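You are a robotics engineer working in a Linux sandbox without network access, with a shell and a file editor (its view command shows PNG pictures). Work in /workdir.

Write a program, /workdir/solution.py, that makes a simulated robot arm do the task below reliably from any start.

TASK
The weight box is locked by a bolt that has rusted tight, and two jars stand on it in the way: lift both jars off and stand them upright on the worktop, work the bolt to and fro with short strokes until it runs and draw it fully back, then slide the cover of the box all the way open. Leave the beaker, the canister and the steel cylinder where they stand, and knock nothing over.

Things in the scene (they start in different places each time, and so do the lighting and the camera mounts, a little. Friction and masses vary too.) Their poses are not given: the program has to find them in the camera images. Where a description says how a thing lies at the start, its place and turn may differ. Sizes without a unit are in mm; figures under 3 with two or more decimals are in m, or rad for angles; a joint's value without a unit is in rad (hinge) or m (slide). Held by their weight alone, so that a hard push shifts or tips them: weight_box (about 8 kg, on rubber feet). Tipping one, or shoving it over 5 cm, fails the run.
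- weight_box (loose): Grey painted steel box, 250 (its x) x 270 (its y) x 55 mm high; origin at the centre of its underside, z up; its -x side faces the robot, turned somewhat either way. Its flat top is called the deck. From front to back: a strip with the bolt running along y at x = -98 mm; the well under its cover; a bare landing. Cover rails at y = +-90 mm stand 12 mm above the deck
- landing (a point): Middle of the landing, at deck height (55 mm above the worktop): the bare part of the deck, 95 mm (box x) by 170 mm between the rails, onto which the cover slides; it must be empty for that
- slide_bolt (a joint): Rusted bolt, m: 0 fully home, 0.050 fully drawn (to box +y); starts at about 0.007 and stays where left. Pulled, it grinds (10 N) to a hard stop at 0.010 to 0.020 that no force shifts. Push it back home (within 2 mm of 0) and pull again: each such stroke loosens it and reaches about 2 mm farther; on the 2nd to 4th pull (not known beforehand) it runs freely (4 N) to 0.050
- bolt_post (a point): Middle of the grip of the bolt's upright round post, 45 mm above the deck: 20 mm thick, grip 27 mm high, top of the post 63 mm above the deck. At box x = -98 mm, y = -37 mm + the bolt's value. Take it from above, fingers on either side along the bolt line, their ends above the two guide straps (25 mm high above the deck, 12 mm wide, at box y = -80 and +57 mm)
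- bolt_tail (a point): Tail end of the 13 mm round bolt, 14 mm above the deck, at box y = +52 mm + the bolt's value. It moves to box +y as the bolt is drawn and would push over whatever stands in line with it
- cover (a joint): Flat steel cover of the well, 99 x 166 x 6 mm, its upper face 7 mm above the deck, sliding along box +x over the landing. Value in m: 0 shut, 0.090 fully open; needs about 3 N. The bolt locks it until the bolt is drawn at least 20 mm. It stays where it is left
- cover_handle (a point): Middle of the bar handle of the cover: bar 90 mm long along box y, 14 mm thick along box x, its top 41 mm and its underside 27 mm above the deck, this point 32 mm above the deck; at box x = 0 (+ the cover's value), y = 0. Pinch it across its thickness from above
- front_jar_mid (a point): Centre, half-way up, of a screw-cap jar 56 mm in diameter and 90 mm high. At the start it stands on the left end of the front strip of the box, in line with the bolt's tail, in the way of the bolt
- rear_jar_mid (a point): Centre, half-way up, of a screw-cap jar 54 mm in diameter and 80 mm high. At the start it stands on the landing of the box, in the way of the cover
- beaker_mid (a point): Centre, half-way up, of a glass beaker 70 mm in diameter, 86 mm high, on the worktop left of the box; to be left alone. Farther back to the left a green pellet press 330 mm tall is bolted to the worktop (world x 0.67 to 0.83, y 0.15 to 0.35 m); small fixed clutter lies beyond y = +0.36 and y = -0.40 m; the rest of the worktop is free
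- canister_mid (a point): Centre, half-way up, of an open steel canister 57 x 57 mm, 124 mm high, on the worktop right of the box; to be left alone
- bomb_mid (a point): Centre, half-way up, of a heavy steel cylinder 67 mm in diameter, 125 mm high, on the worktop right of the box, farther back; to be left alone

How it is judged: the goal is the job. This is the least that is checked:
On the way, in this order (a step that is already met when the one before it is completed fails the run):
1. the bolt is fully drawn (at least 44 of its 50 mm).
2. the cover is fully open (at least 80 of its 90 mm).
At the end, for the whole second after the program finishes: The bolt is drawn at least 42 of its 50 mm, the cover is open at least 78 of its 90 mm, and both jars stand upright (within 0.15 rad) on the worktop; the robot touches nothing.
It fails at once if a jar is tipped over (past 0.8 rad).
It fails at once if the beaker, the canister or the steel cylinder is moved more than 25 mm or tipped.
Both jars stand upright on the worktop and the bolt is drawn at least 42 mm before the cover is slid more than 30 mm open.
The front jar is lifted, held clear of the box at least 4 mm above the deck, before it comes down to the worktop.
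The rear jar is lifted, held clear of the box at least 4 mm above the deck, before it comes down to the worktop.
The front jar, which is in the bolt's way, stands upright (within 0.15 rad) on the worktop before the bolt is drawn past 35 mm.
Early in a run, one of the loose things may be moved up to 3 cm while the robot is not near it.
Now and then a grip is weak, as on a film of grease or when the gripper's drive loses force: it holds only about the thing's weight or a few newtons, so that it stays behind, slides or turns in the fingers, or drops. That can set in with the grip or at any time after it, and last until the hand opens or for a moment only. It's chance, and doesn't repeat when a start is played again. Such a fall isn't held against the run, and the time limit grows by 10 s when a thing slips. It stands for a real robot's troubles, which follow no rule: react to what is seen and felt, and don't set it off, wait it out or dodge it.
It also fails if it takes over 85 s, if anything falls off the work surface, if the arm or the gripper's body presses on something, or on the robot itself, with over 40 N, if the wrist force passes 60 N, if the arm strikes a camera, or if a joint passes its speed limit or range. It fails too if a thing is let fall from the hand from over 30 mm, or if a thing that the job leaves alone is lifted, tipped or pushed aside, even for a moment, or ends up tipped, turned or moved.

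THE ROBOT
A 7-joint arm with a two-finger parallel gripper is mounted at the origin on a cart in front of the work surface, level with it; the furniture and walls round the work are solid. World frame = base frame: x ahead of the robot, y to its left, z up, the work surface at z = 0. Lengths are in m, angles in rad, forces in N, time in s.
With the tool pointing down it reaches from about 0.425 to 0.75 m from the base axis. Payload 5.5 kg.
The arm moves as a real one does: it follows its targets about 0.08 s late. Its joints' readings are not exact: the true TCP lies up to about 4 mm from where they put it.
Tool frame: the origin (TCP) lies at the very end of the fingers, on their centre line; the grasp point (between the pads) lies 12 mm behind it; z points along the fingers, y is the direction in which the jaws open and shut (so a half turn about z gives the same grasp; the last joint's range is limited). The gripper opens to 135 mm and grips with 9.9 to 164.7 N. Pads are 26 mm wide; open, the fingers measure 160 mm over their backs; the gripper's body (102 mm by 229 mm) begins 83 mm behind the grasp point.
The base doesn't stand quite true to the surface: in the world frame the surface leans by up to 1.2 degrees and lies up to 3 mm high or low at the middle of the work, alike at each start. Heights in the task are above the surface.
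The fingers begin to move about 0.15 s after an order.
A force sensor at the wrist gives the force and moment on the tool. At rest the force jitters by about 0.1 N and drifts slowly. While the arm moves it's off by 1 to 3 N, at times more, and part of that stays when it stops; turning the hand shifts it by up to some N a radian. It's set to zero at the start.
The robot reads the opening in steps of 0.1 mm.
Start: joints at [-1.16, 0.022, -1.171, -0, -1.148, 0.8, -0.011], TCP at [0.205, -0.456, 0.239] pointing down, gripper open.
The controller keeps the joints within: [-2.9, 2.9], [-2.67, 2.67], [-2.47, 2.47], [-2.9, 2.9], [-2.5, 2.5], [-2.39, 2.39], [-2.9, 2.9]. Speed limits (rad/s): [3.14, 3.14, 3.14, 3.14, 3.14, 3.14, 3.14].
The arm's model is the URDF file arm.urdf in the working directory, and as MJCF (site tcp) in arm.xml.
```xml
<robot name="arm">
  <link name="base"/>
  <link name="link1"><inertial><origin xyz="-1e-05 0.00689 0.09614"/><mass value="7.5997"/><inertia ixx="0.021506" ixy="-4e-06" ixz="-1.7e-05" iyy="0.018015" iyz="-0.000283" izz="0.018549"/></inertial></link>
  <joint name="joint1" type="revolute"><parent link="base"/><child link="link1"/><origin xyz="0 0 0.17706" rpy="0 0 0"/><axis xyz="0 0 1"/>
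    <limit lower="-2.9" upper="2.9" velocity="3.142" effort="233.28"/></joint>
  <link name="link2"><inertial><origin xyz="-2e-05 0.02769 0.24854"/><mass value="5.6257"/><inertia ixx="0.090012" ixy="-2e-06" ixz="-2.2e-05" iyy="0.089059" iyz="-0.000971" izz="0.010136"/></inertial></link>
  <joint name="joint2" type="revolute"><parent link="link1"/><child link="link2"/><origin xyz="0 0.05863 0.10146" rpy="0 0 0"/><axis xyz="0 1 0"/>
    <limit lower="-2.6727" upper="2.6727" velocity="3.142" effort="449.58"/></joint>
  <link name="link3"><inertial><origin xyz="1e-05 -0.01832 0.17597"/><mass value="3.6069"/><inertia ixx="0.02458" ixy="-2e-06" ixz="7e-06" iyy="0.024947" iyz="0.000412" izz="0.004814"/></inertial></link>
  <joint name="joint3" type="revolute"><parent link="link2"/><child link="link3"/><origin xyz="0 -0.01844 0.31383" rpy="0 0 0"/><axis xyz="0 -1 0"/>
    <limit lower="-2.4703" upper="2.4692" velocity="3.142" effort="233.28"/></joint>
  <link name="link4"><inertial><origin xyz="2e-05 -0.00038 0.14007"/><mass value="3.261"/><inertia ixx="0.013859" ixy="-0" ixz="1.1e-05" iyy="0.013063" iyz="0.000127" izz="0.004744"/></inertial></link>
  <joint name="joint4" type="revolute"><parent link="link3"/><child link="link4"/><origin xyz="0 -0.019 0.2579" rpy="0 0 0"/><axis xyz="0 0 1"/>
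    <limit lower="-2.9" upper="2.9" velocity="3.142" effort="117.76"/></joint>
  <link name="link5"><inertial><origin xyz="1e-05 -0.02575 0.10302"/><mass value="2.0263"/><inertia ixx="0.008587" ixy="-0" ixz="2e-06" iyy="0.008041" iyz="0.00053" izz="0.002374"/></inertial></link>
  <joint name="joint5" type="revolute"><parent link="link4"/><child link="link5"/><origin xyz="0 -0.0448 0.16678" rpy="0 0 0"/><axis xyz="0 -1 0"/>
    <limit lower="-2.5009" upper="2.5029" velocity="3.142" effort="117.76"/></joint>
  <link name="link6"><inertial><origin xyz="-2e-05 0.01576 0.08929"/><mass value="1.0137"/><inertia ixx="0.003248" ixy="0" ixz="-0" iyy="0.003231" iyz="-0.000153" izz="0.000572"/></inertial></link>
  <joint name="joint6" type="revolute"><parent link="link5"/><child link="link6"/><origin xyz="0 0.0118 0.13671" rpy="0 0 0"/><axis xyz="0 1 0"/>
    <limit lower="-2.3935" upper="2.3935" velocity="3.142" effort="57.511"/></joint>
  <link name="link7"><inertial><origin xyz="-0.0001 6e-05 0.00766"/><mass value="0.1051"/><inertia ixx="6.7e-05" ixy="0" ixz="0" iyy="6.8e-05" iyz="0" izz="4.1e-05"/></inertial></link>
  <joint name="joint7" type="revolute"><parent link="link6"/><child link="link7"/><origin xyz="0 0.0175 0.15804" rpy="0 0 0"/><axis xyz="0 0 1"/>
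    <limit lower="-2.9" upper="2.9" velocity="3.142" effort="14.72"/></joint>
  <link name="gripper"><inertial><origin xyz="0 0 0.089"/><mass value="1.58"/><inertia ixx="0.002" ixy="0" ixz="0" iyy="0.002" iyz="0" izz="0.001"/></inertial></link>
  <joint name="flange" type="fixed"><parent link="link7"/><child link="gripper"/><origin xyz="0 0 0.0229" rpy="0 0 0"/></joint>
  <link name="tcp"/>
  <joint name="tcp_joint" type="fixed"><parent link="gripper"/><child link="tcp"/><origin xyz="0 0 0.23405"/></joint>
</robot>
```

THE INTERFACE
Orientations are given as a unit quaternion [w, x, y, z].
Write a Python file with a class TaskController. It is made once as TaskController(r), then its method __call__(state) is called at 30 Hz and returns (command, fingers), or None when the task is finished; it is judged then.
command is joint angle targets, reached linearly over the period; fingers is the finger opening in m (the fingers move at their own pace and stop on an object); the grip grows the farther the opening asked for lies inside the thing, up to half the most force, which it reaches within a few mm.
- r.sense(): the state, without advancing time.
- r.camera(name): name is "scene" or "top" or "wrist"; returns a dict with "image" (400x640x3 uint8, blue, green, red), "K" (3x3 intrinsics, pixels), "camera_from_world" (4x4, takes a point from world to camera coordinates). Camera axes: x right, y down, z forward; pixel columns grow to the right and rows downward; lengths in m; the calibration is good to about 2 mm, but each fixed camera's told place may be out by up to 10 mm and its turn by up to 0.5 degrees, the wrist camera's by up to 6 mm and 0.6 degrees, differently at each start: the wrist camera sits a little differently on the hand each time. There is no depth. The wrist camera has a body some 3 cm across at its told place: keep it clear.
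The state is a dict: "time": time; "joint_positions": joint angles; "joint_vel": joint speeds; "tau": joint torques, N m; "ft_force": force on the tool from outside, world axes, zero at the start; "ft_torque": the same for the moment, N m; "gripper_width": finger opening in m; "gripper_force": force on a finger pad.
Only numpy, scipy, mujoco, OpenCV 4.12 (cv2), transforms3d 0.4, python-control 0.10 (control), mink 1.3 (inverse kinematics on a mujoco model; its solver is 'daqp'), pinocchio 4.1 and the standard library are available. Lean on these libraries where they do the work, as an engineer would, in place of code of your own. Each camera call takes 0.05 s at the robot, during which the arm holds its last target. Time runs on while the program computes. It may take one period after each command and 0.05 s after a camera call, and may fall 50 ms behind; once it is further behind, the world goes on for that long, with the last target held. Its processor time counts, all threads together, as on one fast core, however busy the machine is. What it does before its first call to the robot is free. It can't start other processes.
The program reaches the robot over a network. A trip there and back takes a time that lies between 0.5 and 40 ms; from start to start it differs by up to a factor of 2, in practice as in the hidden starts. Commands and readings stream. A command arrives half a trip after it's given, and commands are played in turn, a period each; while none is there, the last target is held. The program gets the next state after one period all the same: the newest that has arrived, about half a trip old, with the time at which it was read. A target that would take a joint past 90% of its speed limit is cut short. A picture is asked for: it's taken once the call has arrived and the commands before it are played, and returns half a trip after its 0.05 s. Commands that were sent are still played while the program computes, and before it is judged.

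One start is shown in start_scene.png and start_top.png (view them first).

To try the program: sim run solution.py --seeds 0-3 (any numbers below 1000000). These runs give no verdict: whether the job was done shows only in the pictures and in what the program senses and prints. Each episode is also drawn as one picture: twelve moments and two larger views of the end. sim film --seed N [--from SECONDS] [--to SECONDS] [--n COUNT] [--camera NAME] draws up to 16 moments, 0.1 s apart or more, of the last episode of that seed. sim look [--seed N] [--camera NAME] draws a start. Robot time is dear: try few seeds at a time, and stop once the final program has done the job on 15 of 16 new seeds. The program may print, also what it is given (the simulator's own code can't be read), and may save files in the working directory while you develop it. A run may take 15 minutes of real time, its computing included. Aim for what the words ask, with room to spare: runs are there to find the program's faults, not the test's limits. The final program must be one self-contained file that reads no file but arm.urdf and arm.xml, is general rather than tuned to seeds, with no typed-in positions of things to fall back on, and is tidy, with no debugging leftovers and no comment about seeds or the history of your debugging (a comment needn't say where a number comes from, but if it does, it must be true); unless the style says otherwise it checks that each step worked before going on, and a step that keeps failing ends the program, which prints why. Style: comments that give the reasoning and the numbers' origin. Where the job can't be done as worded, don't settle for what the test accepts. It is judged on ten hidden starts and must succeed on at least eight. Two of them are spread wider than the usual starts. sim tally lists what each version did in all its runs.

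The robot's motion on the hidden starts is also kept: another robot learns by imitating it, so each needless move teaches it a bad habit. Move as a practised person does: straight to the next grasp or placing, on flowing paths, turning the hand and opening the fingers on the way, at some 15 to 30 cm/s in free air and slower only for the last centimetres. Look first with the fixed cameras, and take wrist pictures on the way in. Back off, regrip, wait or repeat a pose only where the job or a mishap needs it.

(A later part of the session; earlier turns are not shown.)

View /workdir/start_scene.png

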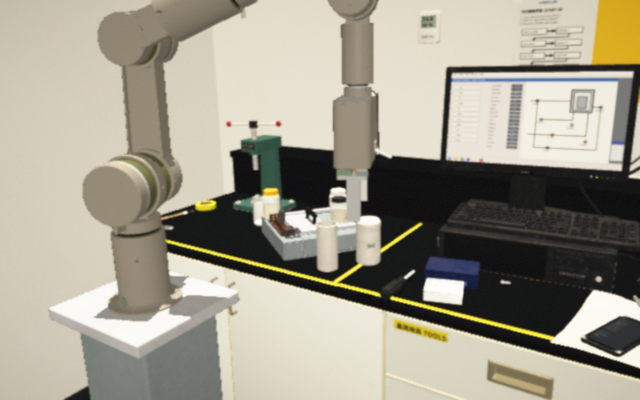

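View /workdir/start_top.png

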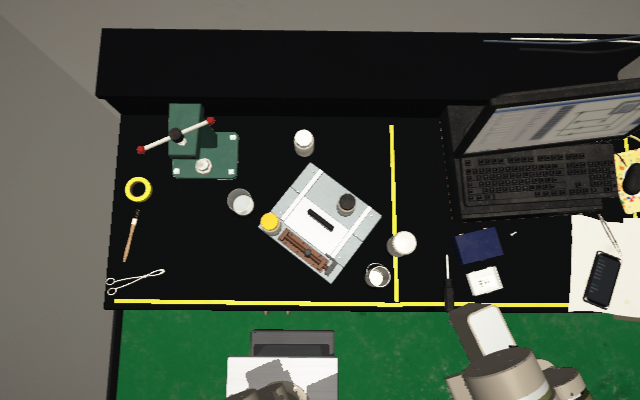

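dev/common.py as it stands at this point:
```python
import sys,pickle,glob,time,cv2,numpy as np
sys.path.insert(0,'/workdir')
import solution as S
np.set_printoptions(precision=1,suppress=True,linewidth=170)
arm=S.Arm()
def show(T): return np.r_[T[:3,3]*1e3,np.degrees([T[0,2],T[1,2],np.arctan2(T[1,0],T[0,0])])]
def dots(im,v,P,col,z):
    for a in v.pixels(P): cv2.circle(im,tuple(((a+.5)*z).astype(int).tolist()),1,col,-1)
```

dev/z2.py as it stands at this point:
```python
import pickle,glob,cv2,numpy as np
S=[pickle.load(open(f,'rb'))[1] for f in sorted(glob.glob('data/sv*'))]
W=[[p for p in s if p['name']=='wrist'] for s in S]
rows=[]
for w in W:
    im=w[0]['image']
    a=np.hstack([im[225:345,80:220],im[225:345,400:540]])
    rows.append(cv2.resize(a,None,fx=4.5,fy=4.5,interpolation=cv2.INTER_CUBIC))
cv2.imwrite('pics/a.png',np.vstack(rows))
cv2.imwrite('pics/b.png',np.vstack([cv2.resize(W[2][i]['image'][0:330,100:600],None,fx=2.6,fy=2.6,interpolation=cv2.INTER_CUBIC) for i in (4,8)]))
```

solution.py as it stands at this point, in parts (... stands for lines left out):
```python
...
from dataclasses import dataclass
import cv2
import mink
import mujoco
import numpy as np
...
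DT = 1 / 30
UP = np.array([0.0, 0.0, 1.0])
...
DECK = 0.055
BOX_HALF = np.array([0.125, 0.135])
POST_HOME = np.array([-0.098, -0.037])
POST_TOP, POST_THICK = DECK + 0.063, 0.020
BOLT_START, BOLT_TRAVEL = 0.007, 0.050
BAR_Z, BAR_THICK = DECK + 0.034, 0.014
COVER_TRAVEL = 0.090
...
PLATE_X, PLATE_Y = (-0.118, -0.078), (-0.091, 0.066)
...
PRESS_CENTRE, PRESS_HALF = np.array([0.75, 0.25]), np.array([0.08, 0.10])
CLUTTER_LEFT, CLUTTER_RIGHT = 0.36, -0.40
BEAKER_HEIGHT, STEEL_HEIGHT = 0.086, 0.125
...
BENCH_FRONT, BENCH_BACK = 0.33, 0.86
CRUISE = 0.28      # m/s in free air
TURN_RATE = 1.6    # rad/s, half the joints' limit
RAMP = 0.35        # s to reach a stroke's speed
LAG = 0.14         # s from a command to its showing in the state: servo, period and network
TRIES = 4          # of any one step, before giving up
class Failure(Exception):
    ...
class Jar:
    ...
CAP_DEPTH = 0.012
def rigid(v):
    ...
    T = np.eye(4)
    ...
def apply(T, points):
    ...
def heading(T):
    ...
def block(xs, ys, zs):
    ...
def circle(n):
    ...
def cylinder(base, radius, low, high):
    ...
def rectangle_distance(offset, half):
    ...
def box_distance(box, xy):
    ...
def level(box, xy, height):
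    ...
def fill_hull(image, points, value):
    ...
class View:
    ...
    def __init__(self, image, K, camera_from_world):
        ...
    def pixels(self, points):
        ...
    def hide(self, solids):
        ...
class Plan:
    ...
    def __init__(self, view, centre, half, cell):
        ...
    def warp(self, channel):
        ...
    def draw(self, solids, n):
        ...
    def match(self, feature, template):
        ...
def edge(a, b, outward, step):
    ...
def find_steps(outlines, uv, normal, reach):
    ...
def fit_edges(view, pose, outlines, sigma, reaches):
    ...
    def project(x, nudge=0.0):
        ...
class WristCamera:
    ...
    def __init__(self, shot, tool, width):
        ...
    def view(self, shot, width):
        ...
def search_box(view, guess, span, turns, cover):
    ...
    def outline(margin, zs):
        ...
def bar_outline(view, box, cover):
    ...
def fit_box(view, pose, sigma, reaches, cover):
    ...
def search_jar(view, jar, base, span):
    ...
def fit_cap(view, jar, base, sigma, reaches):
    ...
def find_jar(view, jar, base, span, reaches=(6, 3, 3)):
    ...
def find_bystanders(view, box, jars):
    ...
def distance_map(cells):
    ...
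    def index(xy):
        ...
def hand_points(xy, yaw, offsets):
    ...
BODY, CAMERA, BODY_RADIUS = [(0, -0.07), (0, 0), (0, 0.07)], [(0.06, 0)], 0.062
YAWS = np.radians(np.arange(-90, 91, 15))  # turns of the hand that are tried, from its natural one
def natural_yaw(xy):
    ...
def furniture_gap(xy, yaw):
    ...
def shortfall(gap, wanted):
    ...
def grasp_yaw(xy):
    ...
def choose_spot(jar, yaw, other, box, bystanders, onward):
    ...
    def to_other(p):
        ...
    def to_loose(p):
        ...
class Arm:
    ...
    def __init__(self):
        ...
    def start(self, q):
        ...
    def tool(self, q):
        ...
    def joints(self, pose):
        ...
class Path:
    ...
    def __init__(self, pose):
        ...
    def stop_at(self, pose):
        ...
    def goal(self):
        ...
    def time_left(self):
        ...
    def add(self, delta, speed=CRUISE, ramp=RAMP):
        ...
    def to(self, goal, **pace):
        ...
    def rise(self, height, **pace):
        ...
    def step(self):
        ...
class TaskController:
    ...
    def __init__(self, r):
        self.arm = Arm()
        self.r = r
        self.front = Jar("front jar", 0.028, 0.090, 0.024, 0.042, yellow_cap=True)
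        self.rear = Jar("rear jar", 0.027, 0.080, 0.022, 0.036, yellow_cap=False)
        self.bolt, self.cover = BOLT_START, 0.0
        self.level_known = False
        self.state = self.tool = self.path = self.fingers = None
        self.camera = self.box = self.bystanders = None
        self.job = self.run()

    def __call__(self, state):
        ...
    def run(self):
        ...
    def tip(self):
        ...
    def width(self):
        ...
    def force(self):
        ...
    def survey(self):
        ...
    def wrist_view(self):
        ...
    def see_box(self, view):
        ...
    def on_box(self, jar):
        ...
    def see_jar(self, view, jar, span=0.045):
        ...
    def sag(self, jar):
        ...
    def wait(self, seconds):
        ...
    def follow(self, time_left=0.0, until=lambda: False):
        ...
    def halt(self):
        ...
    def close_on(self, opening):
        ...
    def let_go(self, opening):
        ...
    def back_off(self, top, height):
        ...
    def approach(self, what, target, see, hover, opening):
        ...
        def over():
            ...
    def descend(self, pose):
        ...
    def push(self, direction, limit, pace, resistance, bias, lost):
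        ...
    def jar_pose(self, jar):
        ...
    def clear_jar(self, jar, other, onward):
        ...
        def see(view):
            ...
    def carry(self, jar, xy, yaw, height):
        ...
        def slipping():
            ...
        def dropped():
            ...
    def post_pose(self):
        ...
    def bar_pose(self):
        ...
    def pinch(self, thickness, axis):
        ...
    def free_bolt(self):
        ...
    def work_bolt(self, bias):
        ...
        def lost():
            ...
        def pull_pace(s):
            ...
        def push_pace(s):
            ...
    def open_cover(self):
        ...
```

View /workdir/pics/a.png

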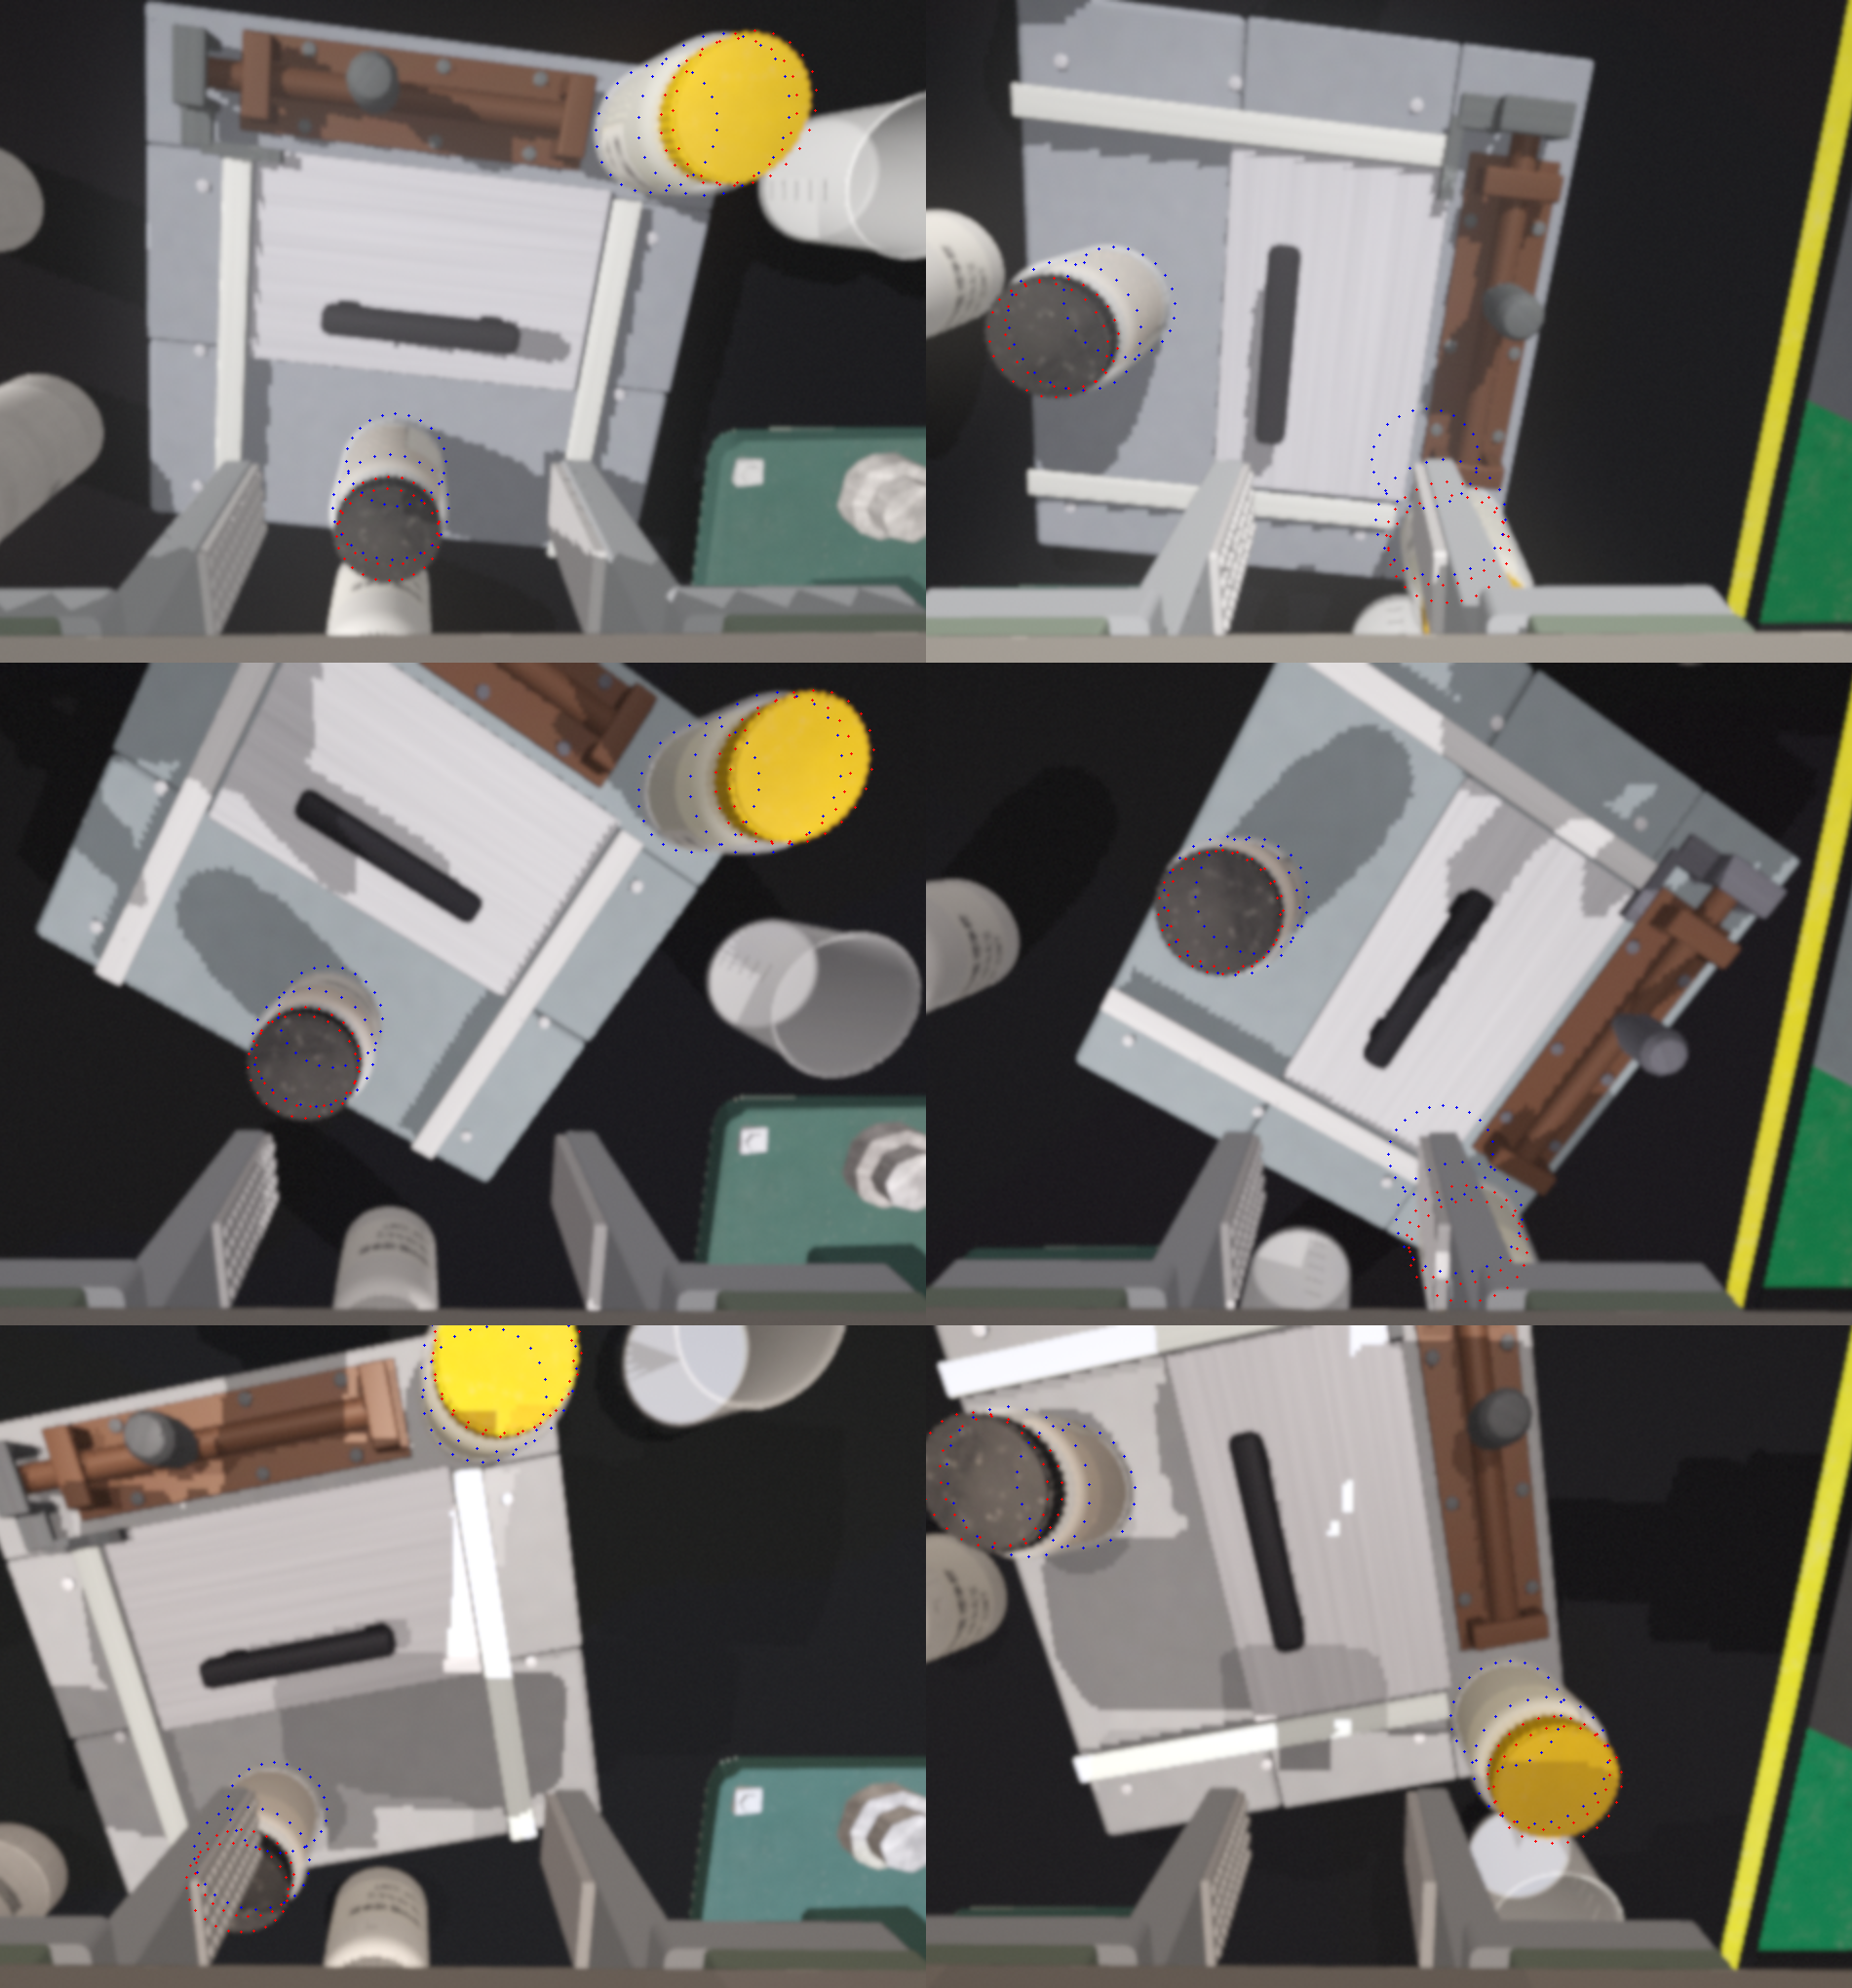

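```bash
cd /workdir; sed -i 's/0.090, 0.024, 0.042/0.090, 0.0234, 0.042/; s/0.080, 0.022, 0.036/0.080, 0.0226, 0.036/' solution.py
cat > dev/tail.py <<'E'

import pickle as _p, time as _t
_Base=TaskController
class _R:
    def __init__(s,r): s.r=r; s.pics=[]
    def camera(s,n):
        d=s.r.camera(n); s.pics.append(dict(d,name=n,st=s.c.state,where=s.c.where())); return d
class TaskController(_Base):
    def __init__(s,r):
        R=_R(r); R.c=s; super().__init__(R); s.log=[]; s.ev=[]
    def where(s):
        import sys
        f=sys._getframe(2);o=[]
        while f and f.f_code.co_name!='__call__': o.append(f.f_code.co_name); f=f.f_back
        return '/'.join(o[::-1])
    def phase(s):
        g=s.job;o=[]
        while g is not None: o.append(g.__name__); g=g.gi_yieldfrom
        return '/'.join(o[1:])
    def note(s,*a): s.ev.append((s.state['time'],)+a)
    def see_box(s,v):
        o=super().see_box(v); s.note('box',o,s.box.copy()); return o
    def see_jar(s,v,j,*a):
        o=super().see_jar(v,j,*a); s.note('jar',o,j.name,j.base*1e3); return o
    def sag(s,j):
        o=super().sag(j); s.note('sag',np.round(o*1e3,1)); return o
    def carry(s,j,*a):
        s.note('spot',a[0]*1e3,round(np.degrees(a[1])),a[2]); yield from super().carry(j,*a)
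    def __call__(s,st):
        t=_t.process_time()
        try: o=super().__call__(st)
        except Exception:
            import traceback; traceback.print_exc(); o=None
        s.log.append(dict(st,tip=s.tip.copy(),cmd=s.path.pose.copy(),fing=s.fingers,phase=s.phase(),cpu=_t.process_time()-t,bolt=s.bolt))
        if o is None: _p.dump((s.log,s.r.pics,s.ev,s.bystanders),open('/workdir/data/run_%d.pkl'%_t.time_ns(),'wb'))
        return o
E
cat > dev/go.sh <<'E'
cd /workdir; cat solution.py dev/tail.py $2 > dev/logged.py; sim run dev/logged.py --seeds $1
E
cat > dev/rep.py <<'E'
from common import *
import matplotlib
E
cat > dev/rep.py <<'E'
from common import *
fs=sorted(glob.glob('data/run*'))
log,pics,ev,by=pickle.load(open(fs[int(sys.argv[1])],'rb'))
for e in ev: print(round(e[0],2),*[show(x) if getattr(x,'shape',0)==(4,4) else x for x in e[1:]])
last=None
rng=[float(a) for a in sys.argv[2:]]
for l in log:
    if l['phase']!=last or l['cpu']>.03 or any(a<=l['time']<=b for a,b in zip(rng[::2],rng[1::2])):
        print('%.2f'%l['time'],l['cmd'][:3]*1e3,(l['tip']-l['cmd'][:3])*1e3,'F',l['ft_force'],'w %.1f/%.1f g %.0f b %.1f cpu %.0f'%(l['gripper_width']*1e3,l['fing']*1e3,l['gripper_force'],l['bolt']*1e3,l['cpu']*1e3),l['phase'] if l['phase']!=last else '')
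    last=l['phase']
a=[cv2.putText(p['image'].copy(),'%.1f %s'%(p['st']['time'],p['where'][-40:]),(5,390),0,.6,(0,255,255)) for p in pics]
while len(a)%4: a.append(a[0]*0)
cv2.imwrite('pics/a.png',cv2.resize(np.vstack([np.hstack(a[i:i+4]) for i in range(0,len(a),4)]),None,fx=.75,fy=.75,interpolation=cv2.INTER_AREA))
E
bash dev/go.sh 0-0; python dev/rep.py -1
```

View /workdir/pics/a.png

```text
seed 0: ran (29.27 s)
  peaks (forces smoothed over 0.04 s; joint_speed as a share of its limit): {'wrist_N': 41.3, 'joint_speed': 0.36}
  printed:
    stopped at 27.9 s: the bolt does not come free
seed 0 drawn, picture: /workdir/pics/film_5_0.png
1 run
1.67 box True [511.  -98.   -6.6   0.3   0.9 -22.4]
2.27 box True [511.8 -99.1  -6.2   0.2   0.9 -22.3]
2.27 jar True rear jar [603.7 -81.4  48.2]
3.65 spot [ 670. -205.] 178 0.095
4.05 sag 0.0
4.8 sag 1.3
6.41 jar True rear jar [ 671.  -204.    -5.2]
8.05 box True [512.5 -99.   -5.2   0.2   0.9 -22.5]
8.05 jar True front jar [463.5  37.5  47.8]
9.4 spot [415. 140.] 169 0.095
9.8 sag 2.9
10.44 sag 1.6
12.18 jar True front jar [413.6 141.3  -8.7]
13.53 box True [511.7 -98.3  -5.8   0.3   0.9 -22.4]
0.00 [ 204.7 -455.8  237.9] [-0.1 -0.1  0. ] F [0. 0. 0.] w 135.2/86.0 g 0 b 7.0 cpu 155 clear_jar/approach/follow
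2.27 [594.7 -88.2 171.2] [-24.4 -22.8   4.7] F [-0.4  0.6  0.4] w 86.0/86.0 g 0 b 7.0 cpu 40 clear_jar/descend/follow
3.22 [603.7 -81.4  84.4] [ 2.1 -0.6  8. ] F [-1.4 -0.9 -0.6] w 86.0/22.6 g 0 b 7.0 cpu 0 clear_jar/close_on/wait
3.42 [603.7 -81.4  84.2] [ 0.8 -0.4  1.3] F [-1.5 -0.4 -0.1] w 84.5/22.6 g 0 b 7.0 cpu 0 clear_jar/close_on
3.65 [603.7 -81.4  84.3] [ 0.4 -0.2  0.5] F [-1.6 -0.8  2.3] w 52.3/22.6 g 82 b 7.0 cpu 23 clear_jar/carry/carry/follow
5.67 [ 670.  -205.    37.6] [ 2.7 -0.2 16.2] F [-0.7 -0.4 -2.2] w 52.3/22.6 g 82 b 7.0 cpu 0 clear_jar/carry/carry/push
6.14 [ 670.4 -205.    32.3] [0. 0. 0.] F [-3.4  1.6 22.8] w 52.3/86.0 g 82 b 7.0 cpu 1 clear_jar/let_go
6.41 [ 670.4 -205.    32.5] [ 0.1 -0.  -0.5] F [-1.4 -0.2 -0.4] w 63.3/86.0 g 0 b 7.0 cpu 25 clear_jar/back_off/follow
6.82 [ 670.4 -204.9   92. ] [ -5.7   1.7 -46.5] F [-1.5 -0.7 -2.7] w 86.0/88.0 g 0 b 7.0 cpu 0 clear_jar/approach/follow
8.05 [468.9  28.7 170. ] [ 20.9 -27.7  -2. ] F [-1.9  0.2 -0.8] w 87.9/88.0 g 0 b 7.0 cpu 32 clear_jar/descend/follow
8.97 [463.5  37.5  90. ] [ 1.2 -0.2  7.8] F [-1.7 -1.4 -0.4] w 87.9/23.4 g 0 b 7.0 cpu 0 clear_jar/close_on/wait
9.17 [463.5  37.5  89.8] [ 0.5 -0.3  1.1] F [-1.3 -0.5 -0. ] w 86.6/23.4 g 0 b 7.0 cpu 0 clear_jar/close_on
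9.40 [463.5  37.5  89.9] [0.2 0.2 0.3] F [-1.6 -0.2  4.8] w 53.6/23.4 g 82 b 7.0 cpu 23 clear_jar/carry/carry/follow
11.32 [415.  140.   40.4] [ 0.4  0.3 15.6] F [-1.6 -1.  -3.5] w 53.6/23.4 g 82 b 7.0 cpu 0 clear_jar/carry/carry/push
11.92 [414.9 140.1  32.8] [0. 0. 0.] F [-3.9  0.4 22.7] w 53.6/88.0 g 82 b 7.0 cpu 0 clear_jar/let_go
12.18 [414.9 140.1  32.9] [-0.1 -0.  -0.4] F [-1.8 -0.2 -1. ] w 64.7/88.0 g 0 b 7.0 cpu 24 clear_jar/back_off/follow
12.59 [414.9 140.   92.2] [  0.4   0.2 -42.1] F [-1.2  0.5 -1.8] w 87.9/46.0 g 0 b 7.0 cpu 0 free_bolt/approach/follow
13.53 [411.  -78.  150.8] [ 2.1 34.   3.7] F [-1.3  0.4 -0.6] w 46.0/46.0 g 0 b 7.0 cpu 25 free_bolt/descend/follow
14.34 [410.1 -87.3  83.7] [ 2.2 -0.2  5.3] F [-0.9 -0.1 -1. ] w 46.0/28.0 g 0 b 7.0 cpu 0 free_bolt/pinch/follow
14.44 [410.1 -87.3  83.5] [ 1.2 -0.   0.9] F [-1.  -0.  -1.2] w 46.0/28.0 g 0 b 7.0 cpu 1 free_bolt/pinch/wait
14.64 [410.1 -87.3  83.5] [ 0.6 -0.   0.2] F [-1.  -0.3 -0.1] w 31.5/27.0 g 0 b 7.0 cpu 0 free_bolt/pinch
15.14 [410.3 -86.9  83.5] [ 0.1 -0.4  0.2] F [0.4 3.7 0.1] w 19.3/17.0 g 22 b 7.0 cpu 0 free_bolt/work_bolt/push
27.94 [409.9 -88.2  83.6] [0. 0. 0.] F [ 4.7 19.9  6.4] w 18.7/17.0 g 74 b 0.0 cpu 0
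```

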